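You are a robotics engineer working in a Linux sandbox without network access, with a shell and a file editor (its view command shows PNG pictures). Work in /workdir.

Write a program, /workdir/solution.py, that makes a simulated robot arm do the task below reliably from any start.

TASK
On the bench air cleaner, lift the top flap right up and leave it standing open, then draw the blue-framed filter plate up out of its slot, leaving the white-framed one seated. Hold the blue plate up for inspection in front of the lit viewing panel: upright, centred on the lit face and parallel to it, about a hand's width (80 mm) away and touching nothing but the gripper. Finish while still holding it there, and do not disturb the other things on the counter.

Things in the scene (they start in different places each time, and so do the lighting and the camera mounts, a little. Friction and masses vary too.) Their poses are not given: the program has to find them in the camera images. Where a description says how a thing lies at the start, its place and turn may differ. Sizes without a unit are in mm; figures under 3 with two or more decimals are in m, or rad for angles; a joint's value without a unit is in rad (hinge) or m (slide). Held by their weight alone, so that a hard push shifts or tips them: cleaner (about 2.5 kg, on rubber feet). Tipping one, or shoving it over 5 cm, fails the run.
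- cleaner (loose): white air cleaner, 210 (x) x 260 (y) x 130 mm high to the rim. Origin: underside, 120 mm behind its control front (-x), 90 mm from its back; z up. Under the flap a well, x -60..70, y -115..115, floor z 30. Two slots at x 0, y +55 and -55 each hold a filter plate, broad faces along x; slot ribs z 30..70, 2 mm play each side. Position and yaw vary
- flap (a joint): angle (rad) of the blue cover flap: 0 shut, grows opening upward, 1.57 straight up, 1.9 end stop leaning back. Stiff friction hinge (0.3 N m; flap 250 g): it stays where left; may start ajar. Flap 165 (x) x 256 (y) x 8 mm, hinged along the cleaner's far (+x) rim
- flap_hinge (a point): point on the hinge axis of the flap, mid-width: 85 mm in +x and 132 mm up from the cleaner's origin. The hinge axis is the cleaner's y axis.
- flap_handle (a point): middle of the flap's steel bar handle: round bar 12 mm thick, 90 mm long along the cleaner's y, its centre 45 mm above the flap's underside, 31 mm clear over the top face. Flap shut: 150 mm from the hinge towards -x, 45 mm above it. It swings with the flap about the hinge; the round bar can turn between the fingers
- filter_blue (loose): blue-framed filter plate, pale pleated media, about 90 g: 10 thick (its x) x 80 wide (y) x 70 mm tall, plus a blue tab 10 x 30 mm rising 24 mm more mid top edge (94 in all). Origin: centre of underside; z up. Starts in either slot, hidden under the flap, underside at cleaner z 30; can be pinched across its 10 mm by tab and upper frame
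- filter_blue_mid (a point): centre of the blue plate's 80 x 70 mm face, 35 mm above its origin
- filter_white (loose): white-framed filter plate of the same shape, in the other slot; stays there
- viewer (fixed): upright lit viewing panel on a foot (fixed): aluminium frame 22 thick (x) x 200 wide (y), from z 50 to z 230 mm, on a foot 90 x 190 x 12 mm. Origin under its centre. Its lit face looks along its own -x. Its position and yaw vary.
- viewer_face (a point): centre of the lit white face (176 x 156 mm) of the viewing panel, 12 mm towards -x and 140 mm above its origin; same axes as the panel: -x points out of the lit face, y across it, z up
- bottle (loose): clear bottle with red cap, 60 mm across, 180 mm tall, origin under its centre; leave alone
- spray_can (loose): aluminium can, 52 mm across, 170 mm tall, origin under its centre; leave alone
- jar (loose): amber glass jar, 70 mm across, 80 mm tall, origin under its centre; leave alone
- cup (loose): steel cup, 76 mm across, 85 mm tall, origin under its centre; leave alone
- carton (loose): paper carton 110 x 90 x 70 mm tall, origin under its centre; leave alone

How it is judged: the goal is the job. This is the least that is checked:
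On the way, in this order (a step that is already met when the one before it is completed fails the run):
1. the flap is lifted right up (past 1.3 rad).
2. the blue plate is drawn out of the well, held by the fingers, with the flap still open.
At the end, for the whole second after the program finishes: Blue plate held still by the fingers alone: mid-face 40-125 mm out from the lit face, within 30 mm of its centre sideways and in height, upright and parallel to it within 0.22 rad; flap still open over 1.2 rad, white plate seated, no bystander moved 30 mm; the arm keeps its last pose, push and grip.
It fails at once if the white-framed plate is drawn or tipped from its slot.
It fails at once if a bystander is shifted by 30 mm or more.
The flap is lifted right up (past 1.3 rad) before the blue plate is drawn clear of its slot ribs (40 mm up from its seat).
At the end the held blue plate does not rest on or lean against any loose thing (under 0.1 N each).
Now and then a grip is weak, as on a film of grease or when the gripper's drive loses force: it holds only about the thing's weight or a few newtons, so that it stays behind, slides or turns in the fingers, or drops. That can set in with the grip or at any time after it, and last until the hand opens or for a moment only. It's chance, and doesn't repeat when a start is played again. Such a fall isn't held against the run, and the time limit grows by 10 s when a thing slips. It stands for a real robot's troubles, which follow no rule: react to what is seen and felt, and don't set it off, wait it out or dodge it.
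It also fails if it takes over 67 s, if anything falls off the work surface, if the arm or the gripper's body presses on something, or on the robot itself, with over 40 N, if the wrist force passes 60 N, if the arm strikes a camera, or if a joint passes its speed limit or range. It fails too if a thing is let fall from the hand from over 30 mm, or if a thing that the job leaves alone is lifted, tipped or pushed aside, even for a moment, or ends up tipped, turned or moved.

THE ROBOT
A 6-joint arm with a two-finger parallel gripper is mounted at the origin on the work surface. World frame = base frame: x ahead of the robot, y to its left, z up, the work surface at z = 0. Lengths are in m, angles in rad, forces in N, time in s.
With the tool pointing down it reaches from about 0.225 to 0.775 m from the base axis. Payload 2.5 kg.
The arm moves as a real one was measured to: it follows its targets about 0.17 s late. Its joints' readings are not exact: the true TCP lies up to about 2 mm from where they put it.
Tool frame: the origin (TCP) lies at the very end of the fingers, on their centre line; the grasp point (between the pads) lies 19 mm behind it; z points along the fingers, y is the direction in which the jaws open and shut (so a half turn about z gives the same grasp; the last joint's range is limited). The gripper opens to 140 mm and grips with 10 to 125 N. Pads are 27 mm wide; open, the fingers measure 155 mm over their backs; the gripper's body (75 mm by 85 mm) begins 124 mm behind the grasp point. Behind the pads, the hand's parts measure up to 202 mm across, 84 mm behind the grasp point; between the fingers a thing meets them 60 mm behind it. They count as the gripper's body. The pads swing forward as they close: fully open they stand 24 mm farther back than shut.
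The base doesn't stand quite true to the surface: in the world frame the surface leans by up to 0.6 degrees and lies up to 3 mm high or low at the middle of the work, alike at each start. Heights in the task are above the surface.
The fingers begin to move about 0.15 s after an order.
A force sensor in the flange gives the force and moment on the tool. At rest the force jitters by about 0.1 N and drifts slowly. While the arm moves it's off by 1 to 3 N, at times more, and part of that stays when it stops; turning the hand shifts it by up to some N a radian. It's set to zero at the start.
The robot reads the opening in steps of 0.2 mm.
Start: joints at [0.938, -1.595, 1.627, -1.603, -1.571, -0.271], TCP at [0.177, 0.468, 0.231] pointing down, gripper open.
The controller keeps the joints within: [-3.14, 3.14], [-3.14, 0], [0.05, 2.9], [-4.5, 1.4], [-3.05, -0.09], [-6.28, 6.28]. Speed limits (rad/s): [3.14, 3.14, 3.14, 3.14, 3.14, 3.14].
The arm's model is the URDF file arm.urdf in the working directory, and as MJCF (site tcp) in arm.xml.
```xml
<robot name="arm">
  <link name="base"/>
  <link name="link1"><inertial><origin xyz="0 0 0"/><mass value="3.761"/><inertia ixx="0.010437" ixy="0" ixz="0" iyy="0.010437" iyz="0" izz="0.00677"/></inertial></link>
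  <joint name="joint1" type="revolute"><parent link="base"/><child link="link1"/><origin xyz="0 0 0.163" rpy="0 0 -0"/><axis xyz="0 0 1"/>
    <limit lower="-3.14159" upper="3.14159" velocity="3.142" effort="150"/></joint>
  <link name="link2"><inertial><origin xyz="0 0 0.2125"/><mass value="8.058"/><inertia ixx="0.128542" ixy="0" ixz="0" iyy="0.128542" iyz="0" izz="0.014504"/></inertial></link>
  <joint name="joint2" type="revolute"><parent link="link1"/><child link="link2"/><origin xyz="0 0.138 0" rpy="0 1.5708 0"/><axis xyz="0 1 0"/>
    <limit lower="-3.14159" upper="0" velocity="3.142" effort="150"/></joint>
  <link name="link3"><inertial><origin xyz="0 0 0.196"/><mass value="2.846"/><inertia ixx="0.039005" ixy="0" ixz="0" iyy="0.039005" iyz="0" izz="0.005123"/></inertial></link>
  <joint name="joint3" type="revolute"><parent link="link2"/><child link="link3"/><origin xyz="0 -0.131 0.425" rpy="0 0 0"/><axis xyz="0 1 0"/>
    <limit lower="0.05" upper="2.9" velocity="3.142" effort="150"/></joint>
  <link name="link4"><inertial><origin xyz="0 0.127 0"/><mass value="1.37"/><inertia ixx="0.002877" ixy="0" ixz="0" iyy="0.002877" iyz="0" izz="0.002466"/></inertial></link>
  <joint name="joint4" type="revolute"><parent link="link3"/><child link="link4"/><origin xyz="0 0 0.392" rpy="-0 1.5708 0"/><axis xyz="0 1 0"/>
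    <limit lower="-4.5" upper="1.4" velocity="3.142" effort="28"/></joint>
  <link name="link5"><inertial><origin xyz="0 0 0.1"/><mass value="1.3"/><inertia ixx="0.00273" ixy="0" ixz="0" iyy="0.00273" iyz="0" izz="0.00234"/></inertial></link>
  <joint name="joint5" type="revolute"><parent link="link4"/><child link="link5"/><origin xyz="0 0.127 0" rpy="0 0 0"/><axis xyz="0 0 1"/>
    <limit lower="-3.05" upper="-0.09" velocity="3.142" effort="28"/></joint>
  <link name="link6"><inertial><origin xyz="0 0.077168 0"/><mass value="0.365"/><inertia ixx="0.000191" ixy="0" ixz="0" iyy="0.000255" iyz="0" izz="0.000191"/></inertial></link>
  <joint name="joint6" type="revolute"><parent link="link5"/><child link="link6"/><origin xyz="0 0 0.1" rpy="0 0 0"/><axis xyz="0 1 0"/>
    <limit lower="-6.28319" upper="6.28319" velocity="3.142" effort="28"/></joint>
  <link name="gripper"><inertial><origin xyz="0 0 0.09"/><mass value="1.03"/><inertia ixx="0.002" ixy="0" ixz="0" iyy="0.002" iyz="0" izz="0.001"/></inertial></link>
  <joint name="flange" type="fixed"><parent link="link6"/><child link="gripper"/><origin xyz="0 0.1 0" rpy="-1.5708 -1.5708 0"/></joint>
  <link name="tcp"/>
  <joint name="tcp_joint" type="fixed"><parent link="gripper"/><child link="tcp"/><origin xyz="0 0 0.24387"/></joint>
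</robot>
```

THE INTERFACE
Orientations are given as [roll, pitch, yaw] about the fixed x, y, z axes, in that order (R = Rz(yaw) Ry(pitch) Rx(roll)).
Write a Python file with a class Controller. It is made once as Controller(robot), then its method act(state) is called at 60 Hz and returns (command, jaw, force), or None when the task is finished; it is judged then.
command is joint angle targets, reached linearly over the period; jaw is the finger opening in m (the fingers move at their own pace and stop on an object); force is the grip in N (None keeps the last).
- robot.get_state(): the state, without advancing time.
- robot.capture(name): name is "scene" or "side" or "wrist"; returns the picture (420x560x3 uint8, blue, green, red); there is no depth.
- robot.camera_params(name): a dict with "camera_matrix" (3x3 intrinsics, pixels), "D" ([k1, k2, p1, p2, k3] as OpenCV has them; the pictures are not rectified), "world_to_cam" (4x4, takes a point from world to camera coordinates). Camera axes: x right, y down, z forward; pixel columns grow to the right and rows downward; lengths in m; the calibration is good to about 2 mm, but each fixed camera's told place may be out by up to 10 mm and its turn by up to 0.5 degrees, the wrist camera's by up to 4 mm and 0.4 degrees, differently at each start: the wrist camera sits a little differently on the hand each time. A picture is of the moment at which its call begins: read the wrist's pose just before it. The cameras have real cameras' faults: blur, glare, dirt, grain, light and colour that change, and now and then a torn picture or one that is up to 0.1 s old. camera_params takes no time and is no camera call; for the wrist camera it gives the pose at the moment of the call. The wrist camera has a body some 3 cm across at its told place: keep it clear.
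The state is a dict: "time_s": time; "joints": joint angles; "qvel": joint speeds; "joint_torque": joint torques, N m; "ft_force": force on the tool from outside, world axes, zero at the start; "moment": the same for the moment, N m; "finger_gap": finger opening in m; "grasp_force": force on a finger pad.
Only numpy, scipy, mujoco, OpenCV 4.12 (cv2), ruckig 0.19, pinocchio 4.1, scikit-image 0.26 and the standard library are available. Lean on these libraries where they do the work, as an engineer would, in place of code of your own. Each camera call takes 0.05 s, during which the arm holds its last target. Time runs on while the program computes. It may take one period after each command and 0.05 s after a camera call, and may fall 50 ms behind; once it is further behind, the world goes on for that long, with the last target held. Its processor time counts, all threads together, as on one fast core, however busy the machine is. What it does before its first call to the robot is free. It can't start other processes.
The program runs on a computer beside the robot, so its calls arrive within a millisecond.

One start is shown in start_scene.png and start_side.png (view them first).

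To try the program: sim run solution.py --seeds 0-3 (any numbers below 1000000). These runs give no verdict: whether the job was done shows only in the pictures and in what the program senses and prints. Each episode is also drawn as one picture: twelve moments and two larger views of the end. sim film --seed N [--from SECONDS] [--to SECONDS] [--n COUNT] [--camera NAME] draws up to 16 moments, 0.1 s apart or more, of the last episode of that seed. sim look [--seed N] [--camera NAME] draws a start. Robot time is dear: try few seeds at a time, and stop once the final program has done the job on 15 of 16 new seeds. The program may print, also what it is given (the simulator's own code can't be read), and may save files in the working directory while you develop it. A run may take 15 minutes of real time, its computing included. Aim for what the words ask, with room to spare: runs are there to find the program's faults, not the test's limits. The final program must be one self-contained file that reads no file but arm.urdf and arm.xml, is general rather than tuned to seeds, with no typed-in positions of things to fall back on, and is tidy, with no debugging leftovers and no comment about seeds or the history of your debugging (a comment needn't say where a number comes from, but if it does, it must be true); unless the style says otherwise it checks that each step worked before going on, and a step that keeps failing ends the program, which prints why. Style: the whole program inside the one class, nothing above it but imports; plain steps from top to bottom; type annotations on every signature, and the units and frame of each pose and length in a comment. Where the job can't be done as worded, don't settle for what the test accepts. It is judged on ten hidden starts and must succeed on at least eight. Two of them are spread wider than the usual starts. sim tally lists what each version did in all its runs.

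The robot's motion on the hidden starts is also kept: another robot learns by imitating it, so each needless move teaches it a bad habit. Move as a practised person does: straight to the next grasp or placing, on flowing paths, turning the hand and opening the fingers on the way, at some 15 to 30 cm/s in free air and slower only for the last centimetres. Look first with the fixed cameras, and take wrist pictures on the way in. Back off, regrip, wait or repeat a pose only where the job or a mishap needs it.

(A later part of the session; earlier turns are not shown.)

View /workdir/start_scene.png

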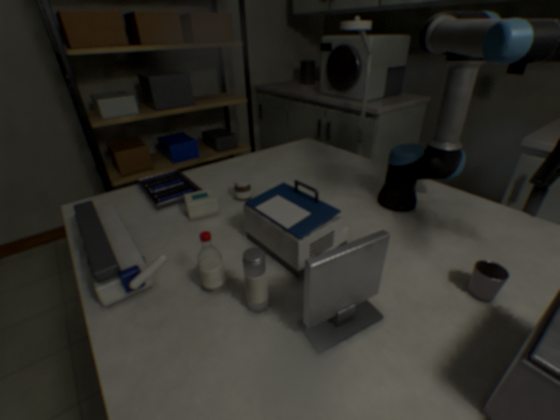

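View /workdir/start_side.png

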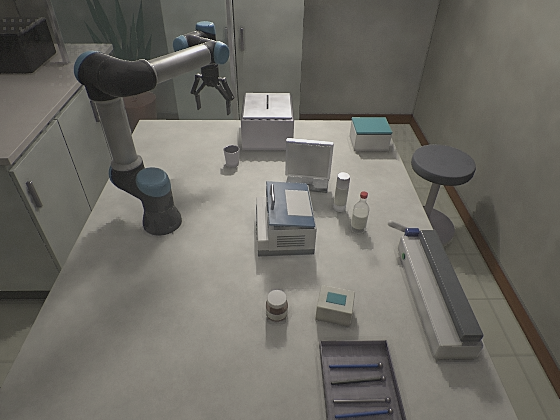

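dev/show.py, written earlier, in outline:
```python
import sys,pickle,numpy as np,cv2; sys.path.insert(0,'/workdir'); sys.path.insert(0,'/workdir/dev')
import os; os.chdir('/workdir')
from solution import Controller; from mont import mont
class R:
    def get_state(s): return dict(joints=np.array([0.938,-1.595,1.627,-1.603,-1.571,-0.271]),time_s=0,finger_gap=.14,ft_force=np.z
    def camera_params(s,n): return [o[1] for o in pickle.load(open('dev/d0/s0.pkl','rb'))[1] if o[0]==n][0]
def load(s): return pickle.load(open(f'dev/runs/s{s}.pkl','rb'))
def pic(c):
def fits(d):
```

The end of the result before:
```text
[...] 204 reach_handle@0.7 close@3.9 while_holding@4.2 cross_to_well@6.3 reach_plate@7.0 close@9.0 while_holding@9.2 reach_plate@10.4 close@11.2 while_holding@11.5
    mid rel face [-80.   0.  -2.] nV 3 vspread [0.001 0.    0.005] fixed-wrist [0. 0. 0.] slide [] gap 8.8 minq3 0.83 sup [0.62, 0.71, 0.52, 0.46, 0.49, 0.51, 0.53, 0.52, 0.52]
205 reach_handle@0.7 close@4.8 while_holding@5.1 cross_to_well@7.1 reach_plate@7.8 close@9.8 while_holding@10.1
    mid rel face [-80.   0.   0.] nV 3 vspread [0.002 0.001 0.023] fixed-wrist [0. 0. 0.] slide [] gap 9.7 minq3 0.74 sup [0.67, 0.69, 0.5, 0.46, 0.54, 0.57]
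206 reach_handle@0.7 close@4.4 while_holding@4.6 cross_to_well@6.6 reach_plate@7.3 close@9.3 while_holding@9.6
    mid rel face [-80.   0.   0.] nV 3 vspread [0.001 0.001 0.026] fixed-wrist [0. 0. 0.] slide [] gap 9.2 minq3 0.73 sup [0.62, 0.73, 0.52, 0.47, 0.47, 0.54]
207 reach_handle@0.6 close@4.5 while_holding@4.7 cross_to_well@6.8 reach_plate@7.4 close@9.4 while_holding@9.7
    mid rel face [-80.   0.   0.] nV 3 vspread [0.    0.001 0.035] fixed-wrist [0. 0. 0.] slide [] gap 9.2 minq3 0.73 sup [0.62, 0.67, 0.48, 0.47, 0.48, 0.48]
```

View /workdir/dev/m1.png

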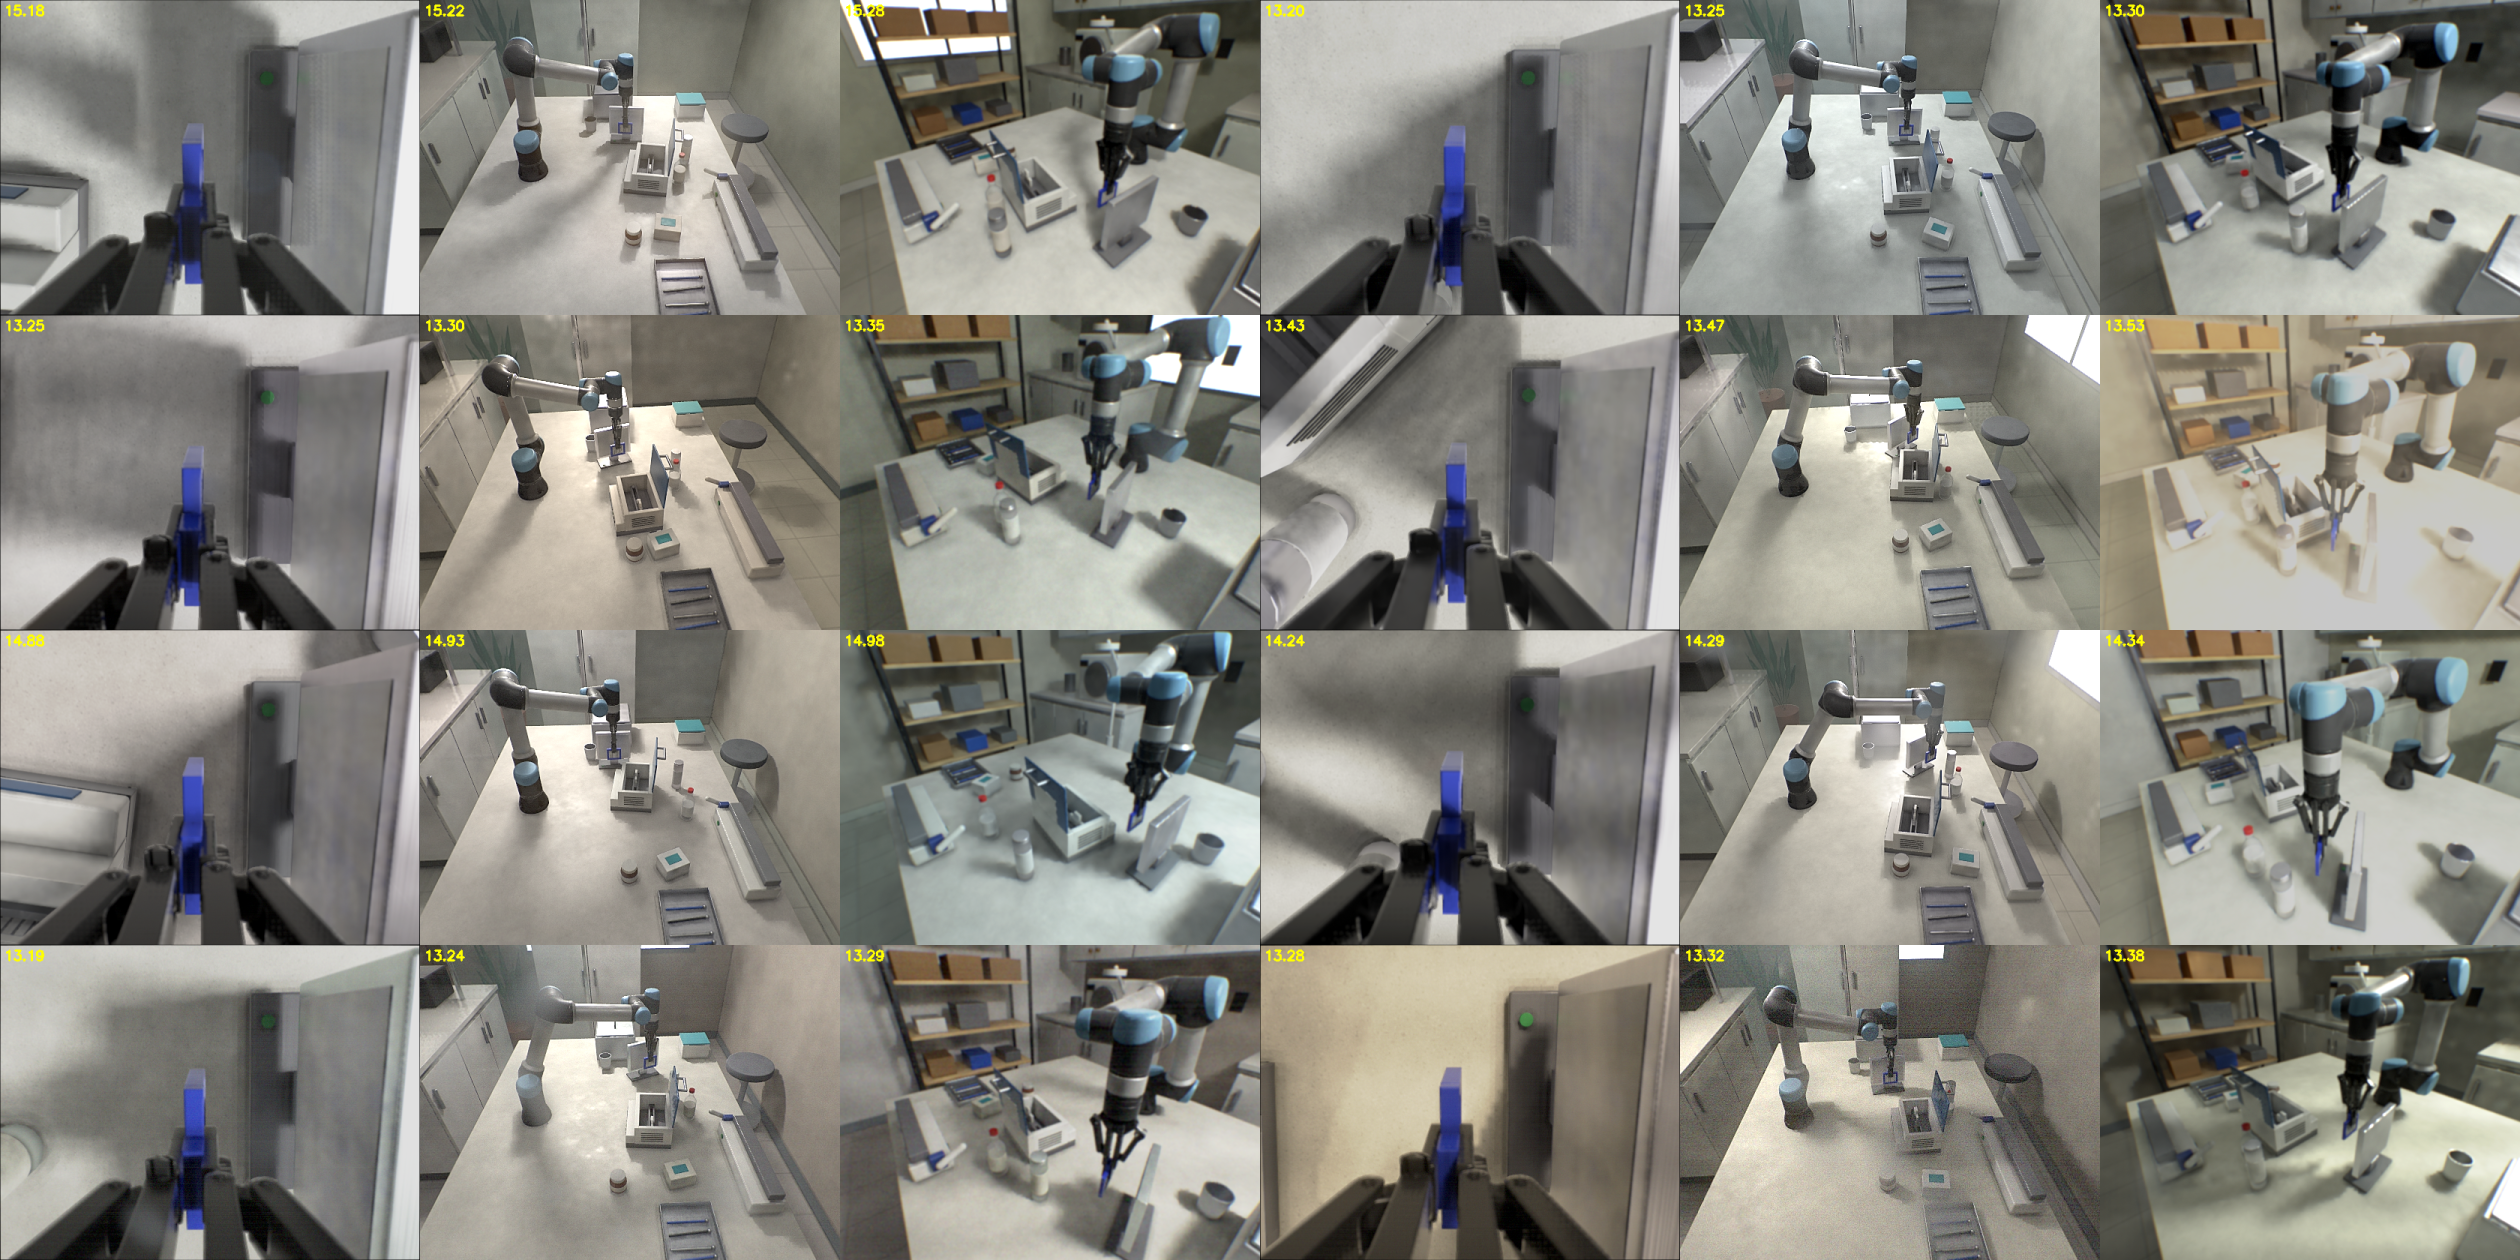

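```bash
cd /workdir; python3 - <<'E'
import sys; sys.path.insert(0,'dev')
from show import *
for s in range(200,208):
    d=load(s); L=d['log']; out=[]; last=None
    for st,c,n,_ in L:
        if '_while_holding' in n:
            k=(round(st['grasp_force']/4)*4)
            if k!=last: out.append('%.2f:%.0fN/%.1f'%(st['time_s'],st['grasp_force'],st['finger_gap']*1e3)); last=k
    print(s,'slide',d['vars']['slide'],' '.join(out))
trace(load(200),9.6,11,4); trace(load(201),0,14,12)
E
```

```text
200 slide 0.0 4.59:10N/11.9 4.61:19N/11.0 5.84:18N/11.0 5.88:18N/11.0 5.91:18N/11.0 6.04:18N/11.0 6.08:18N/11.0 6.39:18N/11.0 9.62:40N/9.2 9.88:27N/9.4 9.89:16N/9.7 9.91:9N/9.7 9.96:6N/9.9 11.91:40N/9.2
201 slide 0.0 4.87:9N/11.9 4.88:19N/11.0 6.05:18N/11.0 6.07:18N/11.0 6.10:18N/11.0 6.12:18N/11.0 6.13:18N/11.0 9.88:40N/9.2
202 slide 0.0 4.85:8N/11.9 4.87:19N/11.0 6.02:18N/11.0 6.03:18N/11.0 6.05:18N/11.0 6.07:18N/11.0 6.08:18N/11.0 9.83:40N/9.2
203 slide 0.0 4.54:9N/11.9 4.56:19N/11.0 5.84:18N/11.0 5.86:18N/11.0 5.94:18N/11.0 5.97:18N/11.0 6.01:18N/11.0 6.04:18N/11.0 6.06:18N/11.0 6.08:18N/11.0 6.09:18N/11.0 6.12:18N/11.0 6.14:18N/11.0 6.17:18N/11.0 6.21:18N/11.0 6.24:18N/11.0 6.26:18N/11.0 6.28:18N/11.0 9.61:40N/9.2
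204 slide 0.0019999999999999896 4.15:9N/11.9 4.17:19N/11.0 5.43:18N/11.0 5.45:18N/11.0 5.48:18N/11.0 5.52:18N/11.0 5.53:18N/11.0 9.23:40N/9.2 9.48:22N/9.5 9.50:12N/9.7 9.52:7N/9.9 9.53:4N/9.9 9.65:2N/9.9 11.52:40N/9.2 12.65:27N/9.4 12.67:16N/9.7 12.68:10N/9.7 12.75:47N/8.8
205 slide 0.0 5.06:19N/11.0 6.16:18N/11.0 10.06:40N/9.2 10.31:38N/9.2 10.32:27N/9.5 10.34:23N/9.5 10.36:21N/9.5
206 slide 0.0 4.64:19N/11.0 5.78:18N/11.0 9.59:40N/9.2
207 slide 0.0 4.72:19N/11.0 5.78:18N/11.0 5.79:18N/11.0 5.81:18N/11.0 6.47:18N/11.0 6.51:18N/11.0 9.69:40N/9.2
9.62 [ 0.6171 -0.0042  0.078 ] v0.01 [ 0.4 -0.4  3.2] gap 9.2 gf 40.0 ['_show_plate', '_while_holding'] cpu 0.010
9.69 [ 0.6172 -0.0042  0.078 ] v0.00 [-1.6 -1.   3.3] gap 9.2 gf 40.2 ['_show_plate', '_while_holding'] 
9.76 [ 0.6172 -0.0042  0.0781] v0.00 [-1.  -0.7  1.4] gap 9.2 gf 40.0 ['_show_plate', '_while_holding'] 
9.82 [ 0.6169 -0.0041  0.0784] v0.02 [-1.2 -0.3 -2. ] gap 9.2 gf 39.7 ['_show_plate', '_while_holding'] 
9.89 [ 0.6168 -0.0041  0.0806] v0.05 [ 0.9  0.1 -2.7] gap 9.7 gf 15.5 ['_show_plate', '_while_holding'] 
9.96 [ 0.6167 -0.0041  0.0854] v0.09 [-0.3 -0.7 -2.1] gap 9.9 gf 5.7 ['_show_plate', '_while_holding'] 
10.03 [ 0.6168 -0.0041  0.0932] v0.14 [ 0.4 -0.6 -2.1] gap 9.9 gf 4.4 ['_show_plate', '_while_holding'] 
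10.09 [ 0.6169 -0.0042  0.1037] v0.17 [-0.6 -0.9 -0.2] gap 9.9 gf 3.3 ['_show_plate', '_while_holding'] 
10.16 [ 0.6171 -0.0042  0.116 ] v0.19 [-0.8  0.8 -1.2] gap 9.7 gf 3.7 ['_show_plate', '_while_holding'] 
10.22 [ 0.6173 -0.0043  0.1292] v0.20 [ 0.3  0.7 -0.3] gap 3.8 gf 0.0 ['_show_plate', '_run_for'] 
10.29 [ 0.6175 -0.0043  0.1427] v0.19 [-0.5 -1.2  0.3] gap 0.0 gf 0.0 ['_show_plate', '_run_for'] 
10.36 [ 0.6177 -0.0043  0.1527] v0.11 [ 0.5 -0.4  2. ] gap 0.0 gf 0.0 ['_show_plate', '_run_for'] 
10.43 [ 0.6175 -0.0043  0.1578] v0.05 [-0.5 -0.2 -0.2] gap 9.9 gf 0.0 ['_show_plate', '_run_for'] 
10.49 [ 0.6173 -0.0042  0.1601] v0.02 [-0.4 -0.2  0.4] gap 26.5 gf 0.0 ['_show_plate', '_run_for'] 
10.56 [ 0.6171 -0.0042  0.1612] v0.01 [-1.1  0.1  0.1] gap 33.8 gf 0.0 ['_show_plate', '_run_for'] 
10.62 [ 0.617  -0.0042  0.1618] v0.01 [-1.   0.4 -0.6] gap 34.0 gf 0.0 ['_show_plate', '_run_for'] 
10.69 [ 0.617  -0.0042  0.1628] v0.02 [-0.7  0.2 -1. ] gap 34.0 gf 0.0 ['_show_plate', '_run_for'] 
10.76 [ 0.617  -0.0042  0.1644] v0.03 [ 0.2  0.6 -0.4] gap 34.0 gf 0.0 ['_show_plate', '_run_for'] 
10.81 [ 0.617  -0.0042  0.1656] v0.02 [-0.6  0.1 -0.6] gap 34.0 gf 0.0 ['_show_plate', '_reach_plate', '_home_in', '_glance'] cpu 0.028
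10.88 [ 0.617  -0.0042  0.1666] v0.01 [-0.8  0.6 -1.1] gap 34.0 gf 0.0 ['_show_plate', '_reach_plate', '_home_in', '_glance'] cpu 0.027
10.94 [ 0.617  -0.0042  0.1672] v0.01 [-0.2  0.4 -0.8] gap 34.0 gf 0.0 ['_show_plate', '_reach_plate', '_home_in', '_run_for'] cpu 0.023
0.00 [0.177  0.4676 0.2312] v0.00 [0. 0. 0.] gap 140.0 gf 0.0 [] cpu 1.441
0.95 [0.1772 0.4671 0.2316] v0.02 [-0.   0.9 -1.2] gap 134.1 gf 0.0 ['_open_flap', '_reach_handle', '_home_in', '_run_for'] 
1.15 [0.1832 0.4554 0.2443] v0.18 [-0.4  1.2 -1.7] gap 84.4 gf 0.0 ['_open_flap', '_reach_handle', '_home_in', '_run_for'] 
1.35 [0.2018 0.4206 0.2727] v0.28 [-1.6  2.8  0.1] gap 35.5 gf 0.0 ['_open_flap', '_reach_handle', '_home_in', '_run_for'] 
1.55 [0.2257 0.374  0.2879] v0.27 [0.3 0.5 1.1] gap 34.0 gf 0.0 ['_open_flap', '_reach_handle', '_home_in', '_run_for'] 
1.75 [0.2501 0.326  0.29  ] v0.27 [ 0.3 -0.2  1. ] gap 34.0 gf 0.0 ['_open_flap', '_reach_handle', '_home_in', '_run_for'] 
1.95 [0.2745 0.2779 0.2902] v0.27 [ 0.5 -0.1  1. ] gap 34.0 gf 0.0 ['_open_flap', '_reach_handle', '_home_in', '_run_for'] 
2.15 [0.299  0.2299 0.2901] v0.27 [ 0.6  2.7 -0.5] gap 34.0 gf 0.0 ['_open_flap', '_reach_handle', '_home_in', '_run_for'] 
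2.35 [0.3235 0.1819 0.2901] v0.27 [ 1.2 -0.5  0.1] gap 34.0 gf 0.0 ['_open_flap', '_reach_handle', '_home_in', '_run_for'] 
2.55 [0.3479 0.1339 0.29  ] v0.27 [ 0.9  0.8 -0. ] gap 34.0 gf 0.0 ['_open_flap', '_reach_handle', '_home_in', '_run_for'] 
2.75 [0.3723 0.0859 0.2901] v0.27 [ 0.2  0.7 -0.1] gap 34.0 gf 0.0 ['_open_flap', '_reach_handle', '_home_in', '_run_for'] 
2.95 [0.3968 0.0378 0.2901] v0.27 [ 0.3  2.  -0.3] gap 34.0 gf 0.0 ['_open_flap', '_reach_handle', '_home_in', '_run_for'] 
3.15 [ 0.4212 -0.0103  0.2902] v0.27 [-0.   0.9  0.8] gap 34.0 gf 0.0 ['_open_flap', '_reach_handle', '_home_in', '_run_for'] 
3.35 [ 0.4457 -0.0585  0.2902] v0.27 [1.4 2.  0.8] gap 34.0 gf 0.0 ['_open_flap', '_reach_handle', '_home_in', '_run_for'] 
3.55 [ 0.4701 -0.1066  0.2903] v0.27 [-0.8  0.6 -0.3] gap 34.0 gf 0.0 ['_open_flap', '_reach_handle', '_home_in', '_run_for'] 
3.75 [ 0.4915 -0.1493  0.29  ] v0.19 [ 0.6 -0.6  0.3] gap 34.0 gf 0.0 ['_open_flap', '_reach_handle', '_home_in', '_run_for'] 
3.83 [ 0.4975 -0.1611  0.2885] v0.13 [ 0.8  0.4 -0.2] gap 34.0 gf 0.0 ['_open_flap', '_reach_handle', '_home_in', '_run_for'] cpu 0.023
4.00 [ 0.5036 -0.1721  0.2761] v0.14 [-0.2  0.2  2.4] gap 34.0 gf 0.0 ['_open_flap', '_reach_handle', '_home_in', '_run_for'] 
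4.05 [ 0.5042 -0.1735  0.2685] v0.17 [-0.1 -0.3  2.1] gap 34.0 gf 0.0 ['_open_flap', '_reach_handle', '_home_in', '_run_for'] cpu 0.028
4.25 [ 0.5012 -0.1795  0.2294] v0.22 [0.7 2.  0. ] gap 34.0 gf 0.0 ['_open_flap', '_reach_handle', '_home_in', '_run_for'] 
4.28 [ 0.5004 -0.1805  0.2221] v0.22 [-0.4  1.5 -0. ] gap 34.0 gf 0.0 ['_open_flap', '_reach_handle', '_run_for'] cpu 0.023
4.50 [ 0.4988 -0.1835  0.1825] v0.16 [-0.3  1.3  0.7] gap 34.0 gf 0.0 ['_open_flap', '_reach_handle', '_run_for'] 
4.70 [ 0.4987 -0.1838  0.1647] v0.03 [-1.1  1.6  0.1] gap 34.0 gf 0.0 ['_open_flap', '_close'] 
4.90 [ 0.4992 -0.1838  0.1623] v0.01 [ 2.2  1.  -1. ] gap 11.0 gf 19.3 ['_open_flap', '_while_holding'] 
5.10 [ 0.4994 -0.1836  0.1627] v0.02 [ 1.5  0.2 -4.7] gap 11.0 gf 19.0 ['_open_flap', '_while_holding'] 
5.30 [ 0.5058 -0.1834  0.1772] v0.13 [-4.4  2.  -2.6] gap 11.0 gf 19.0 ['_open_flap', '_while_holding'] 
5.50 [ 0.522  -0.1829  0.2037] v0.17 [-11.1   5.1   2.1] gap 11.0 gf 19.0 ['_open_flap', '_while_holding'] 
5.70 [ 0.5447 -0.182   0.2287] v0.17 [-8.5  7.7  3. ] gap 11.0 gf 18.7 ['_open_flap', '_while_holding'] 
5.90 [ 0.5721 -0.1809  0.2486] v0.17 [-8.8  7.4  5.4] gap 11.0 gf 18.3 ['_open_flap', '_while_holding'] 
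6.10 [ 0.6032 -0.1797  0.262 ] v0.17 [-5.5  9.6  3.9] gap 11.0 gf 17.8 ['_open_flap', '_while_holding'] 
6.30 [ 0.6364 -0.1786  0.2682] v0.17 [-4.5  9.3  3.7] gap 11.0 gf 17.6 ['_open_flap', '_while_holding'] 
6.50 [ 0.67   -0.1776  0.2666] v0.17 [-4.3  9.4  5. ] gap 11.0 gf 17.7 ['_open_flap', '_while_holding'] 
6.70 [ 0.6946 -0.1767  0.2605] v0.08 [-2.5  7.8  2.8] gap 11.0 gf 17.6 ['_open_flap', '_while_holding'] 
6.90 [ 0.7007 -0.1765  0.2586] v0.01 [-3.4  6.8  2.6] gap 11.0 gf 17.5 ['_open_flap', '_run_for'] 
7.10 [ 0.7014 -0.1775  0.2587] v0.01 [ 0.  -0.3 -0.1] gap 25.0 gf 0.0 ['_show_plate', '_cross_to_well', '_run_for'] 
7.30 [ 0.7008 -0.1776  0.2697] v0.12 [ 0.4  1.  -0.9] gap 25.0 gf 0.0 ['_show_plate', '_cross_to_well', '_run_for'] 
7.50 [ 0.6995 -0.1778  0.2999] v0.16 [-0.4  0.9  0.3] gap 25.0 gf 0.0 ['_show_plate', '_cross_to_well', '_run_for'] 
7.63 [ 0.6972 -0.1779  0.3164] v0.09 [ 0.7  0.3 -0.3] gap 25.0 gf 0.0 ['_show_plate', '_reach_plate', '_home_in', '_run_for'] cpu 0.021
7.75 [ 0.6898 -0.1781  0.3225] v0.08 [1.4 0.8 1.4] gap 25.0 gf 0.0 ['_show_plate', '_reach_plate', '_home_in', '_run_for'] 
7.95 [ 0.655  -0.1729  0.3249] v0.25 [ 0.9 -2.   0.1] gap 34.0 gf 0.0 ['_show_plate', '_reach_plate', '_home_in', '_run_for'] 
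8.15 [ 0.6039 -0.149   0.3258] v0.28 [-1.1  0.4  0.7] gap 34.0 gf 0.0 ['_show_plate', '_reach_plate', '_home_in', '_run_for'] 
8.35 [ 0.5681 -0.1294  0.3199] v0.14 [-0.6  1.2  1.8] gap 34.0 gf 0.0 ['_show_plate', '_reach_plate', '_home_in', '_run_for'] 
8.55 [ 0.5583 -0.1256  0.2911] v0.19 [0.3 1.  0.9] gap 34.0 gf 0.0 ['_show_plate', '_reach_plate', '_home_in', '_run_for'] 
8.58 [ 0.5579 -0.1255  0.2847] v0.20 [0.  1.4 2.2] gap 34.0 gf 0.0 ['_show_plate', '_reach_plate', '_home_in', '_run_for'] cpu 0.023
8.80 [ 0.5573 -0.1257  0.2411] v0.22 [-1.   0.7  1.4] gap 34.0 gf 0.0 ['_show_plate', '_reach_plate', '_home_in', '_run_for'] 
8.83 [ 0.5572 -0.1258  0.2339] v0.22 [ 0.1 -0.5  0.8] gap 34.0 gf 0.0 ['_show_plate', '_reach_plate', '_home_in', '_run_for'] cpu 0.024
9.05 [ 0.5573 -0.1263  0.1887] v0.22 [0.6 1.2 1.8] gap 34.0 gf 0.0 ['_show_plate', '_reach_plate', '_home_in', '_run_for'] 
9.08 [ 0.5572 -0.1264  0.1814] v0.22 [-0.7 -0.5 -1.1] gap 34.0 gf 0.0 ['_show_plate', '_reach_plate', '_run_for'] cpu 0.024
9.30 [ 0.5572 -0.1266  0.1361] v0.22 [-0.4  2.6 -0.2] gap 34.0 gf 0.0 ['_show_plate', '_reach_plate', '_run_for'] 
9.50 [ 0.5567 -0.1265  0.0971] v0.15 [ 0.1  1.2 -0.6] gap 34.0 gf 0.0 ['_show_plate', '_reach_plate', '_run_for'] 
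9.70 [ 0.5565 -0.1264  0.0803] v0.03 [ 0.5  0.2 -0.7] gap 34.0 gf 0.0 ['_show_plate', '_close'] 
9.90 [ 0.5567 -0.1265  0.0781] v0.00 [-0.7 -0.   2.7] gap 9.2 gf 40.1 ['_show_plate', '_while_holding'] 
10.10 [ 0.5565 -0.1264  0.0789] v0.02 [ 1.3  0.2 -1.4] gap 9.2 gf 39.7 ['_show_plate', '_while_holding'] 
10.30 [ 0.5564 -0.1264  0.0957] v0.15 [ 0.1  1.5 -1.1] gap 9.2 gf 39.7 ['_show_plate', '_while_holding'] 
10.50 [ 0.5569 -0.1266  0.1327] v0.20 [-0.9 -0.3 -2.7] gap 9.2 gf 39.7 ['_show_plate', '_while_holding'] 
10.70 [ 0.557  -0.1266  0.1742] v0.21 [-0.3 -0.  -0.3] gap 9.2 gf 39.7 ['_show_plate', '_while_holding'] 
10.90 [ 0.5575 -0.1215  0.2155] v0.21 [-0.6  0.6  0.9] gap 9.2 gf 39.7 ['_show_plate', '_while_holding'] 
11.10 [ 0.5599 -0.0928  0.243 ] v0.23 [-1.3 -1.5  0.9] gap 9.2 gf 39.7 ['_show_plate', '_while_holding'] 
11.30 [ 0.5639 -0.0436  0.2492] v0.26 [-1.3 -1.1  0.2] gap 9.2 gf 39.6 ['_show_plate', '_while_holding'] 
11.50 [0.5682 0.0097 0.2499] v0.27 [ 1.  -0.7  1.9] gap 9.2 gf 39.6 ['_show_plate', '_while_holding'] 
11.70 [0.5726 0.0635 0.2499] v0.27 [ 0.1 -0.4  0.1] gap 9.2 gf 39.6 ['_show_plate', '_while_holding'] 
11.90 [0.577  0.1168 0.25  ] v0.26 [-0.1 -0.7  1. ] gap 9.2 gf 39.6 ['_show_plate', '_while_holding'] 
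11.92 [0.5773 0.121  0.25  ] v0.25 [-0.4 -0.9  0.7] gap 9.2 gf 39.6 ['_show_plate', '_while_holding'] cpu 0.042
12.12 [0.5795 0.1598 0.2499] v0.13 [ 1.5  0.5 -0.1] gap 9.2 gf 39.6 ['_show_plate', '_while_holding'] cpu 0.045
12.20 [0.5777 0.1674 0.2488] v0.07 [ 0.2 -1.   0.2] gap 9.2 gf 39.6 ['_show_plate', '_while_holding'] 
12.32 [0.5742 0.1708 0.2435] v0.09 [-0.5 -0.4  1.6] gap 9.2 gf 39.6 ['_show_plate', '_while_holding'] cpu 0.044
12.45 [0.5716 0.1711 0.2276] v0.13 [ 0.1 -1.5  1.6] gap 9.2 gf 39.6 ['_show_plate', '_while_holding'] 
12.65 [0.5716 0.1714 0.1946] v0.17 [-0.3 -1.2  0.4] gap 9.2 gf 39.6 ['_show_plate', '_while_holding'] 
12.85 [0.5713 0.1714 0.1653] v0.10 [-0.7 -0.3 -1.1] gap 9.2 gf 39.6 ['_show_plate', '_while_holding'] 
13.05 [0.5713 0.1714 0.1557] v0.01 [-0.4 -1.7 -0.6] gap 9.2 gf 39.6 ['_show_plate', '_while_holding']
```

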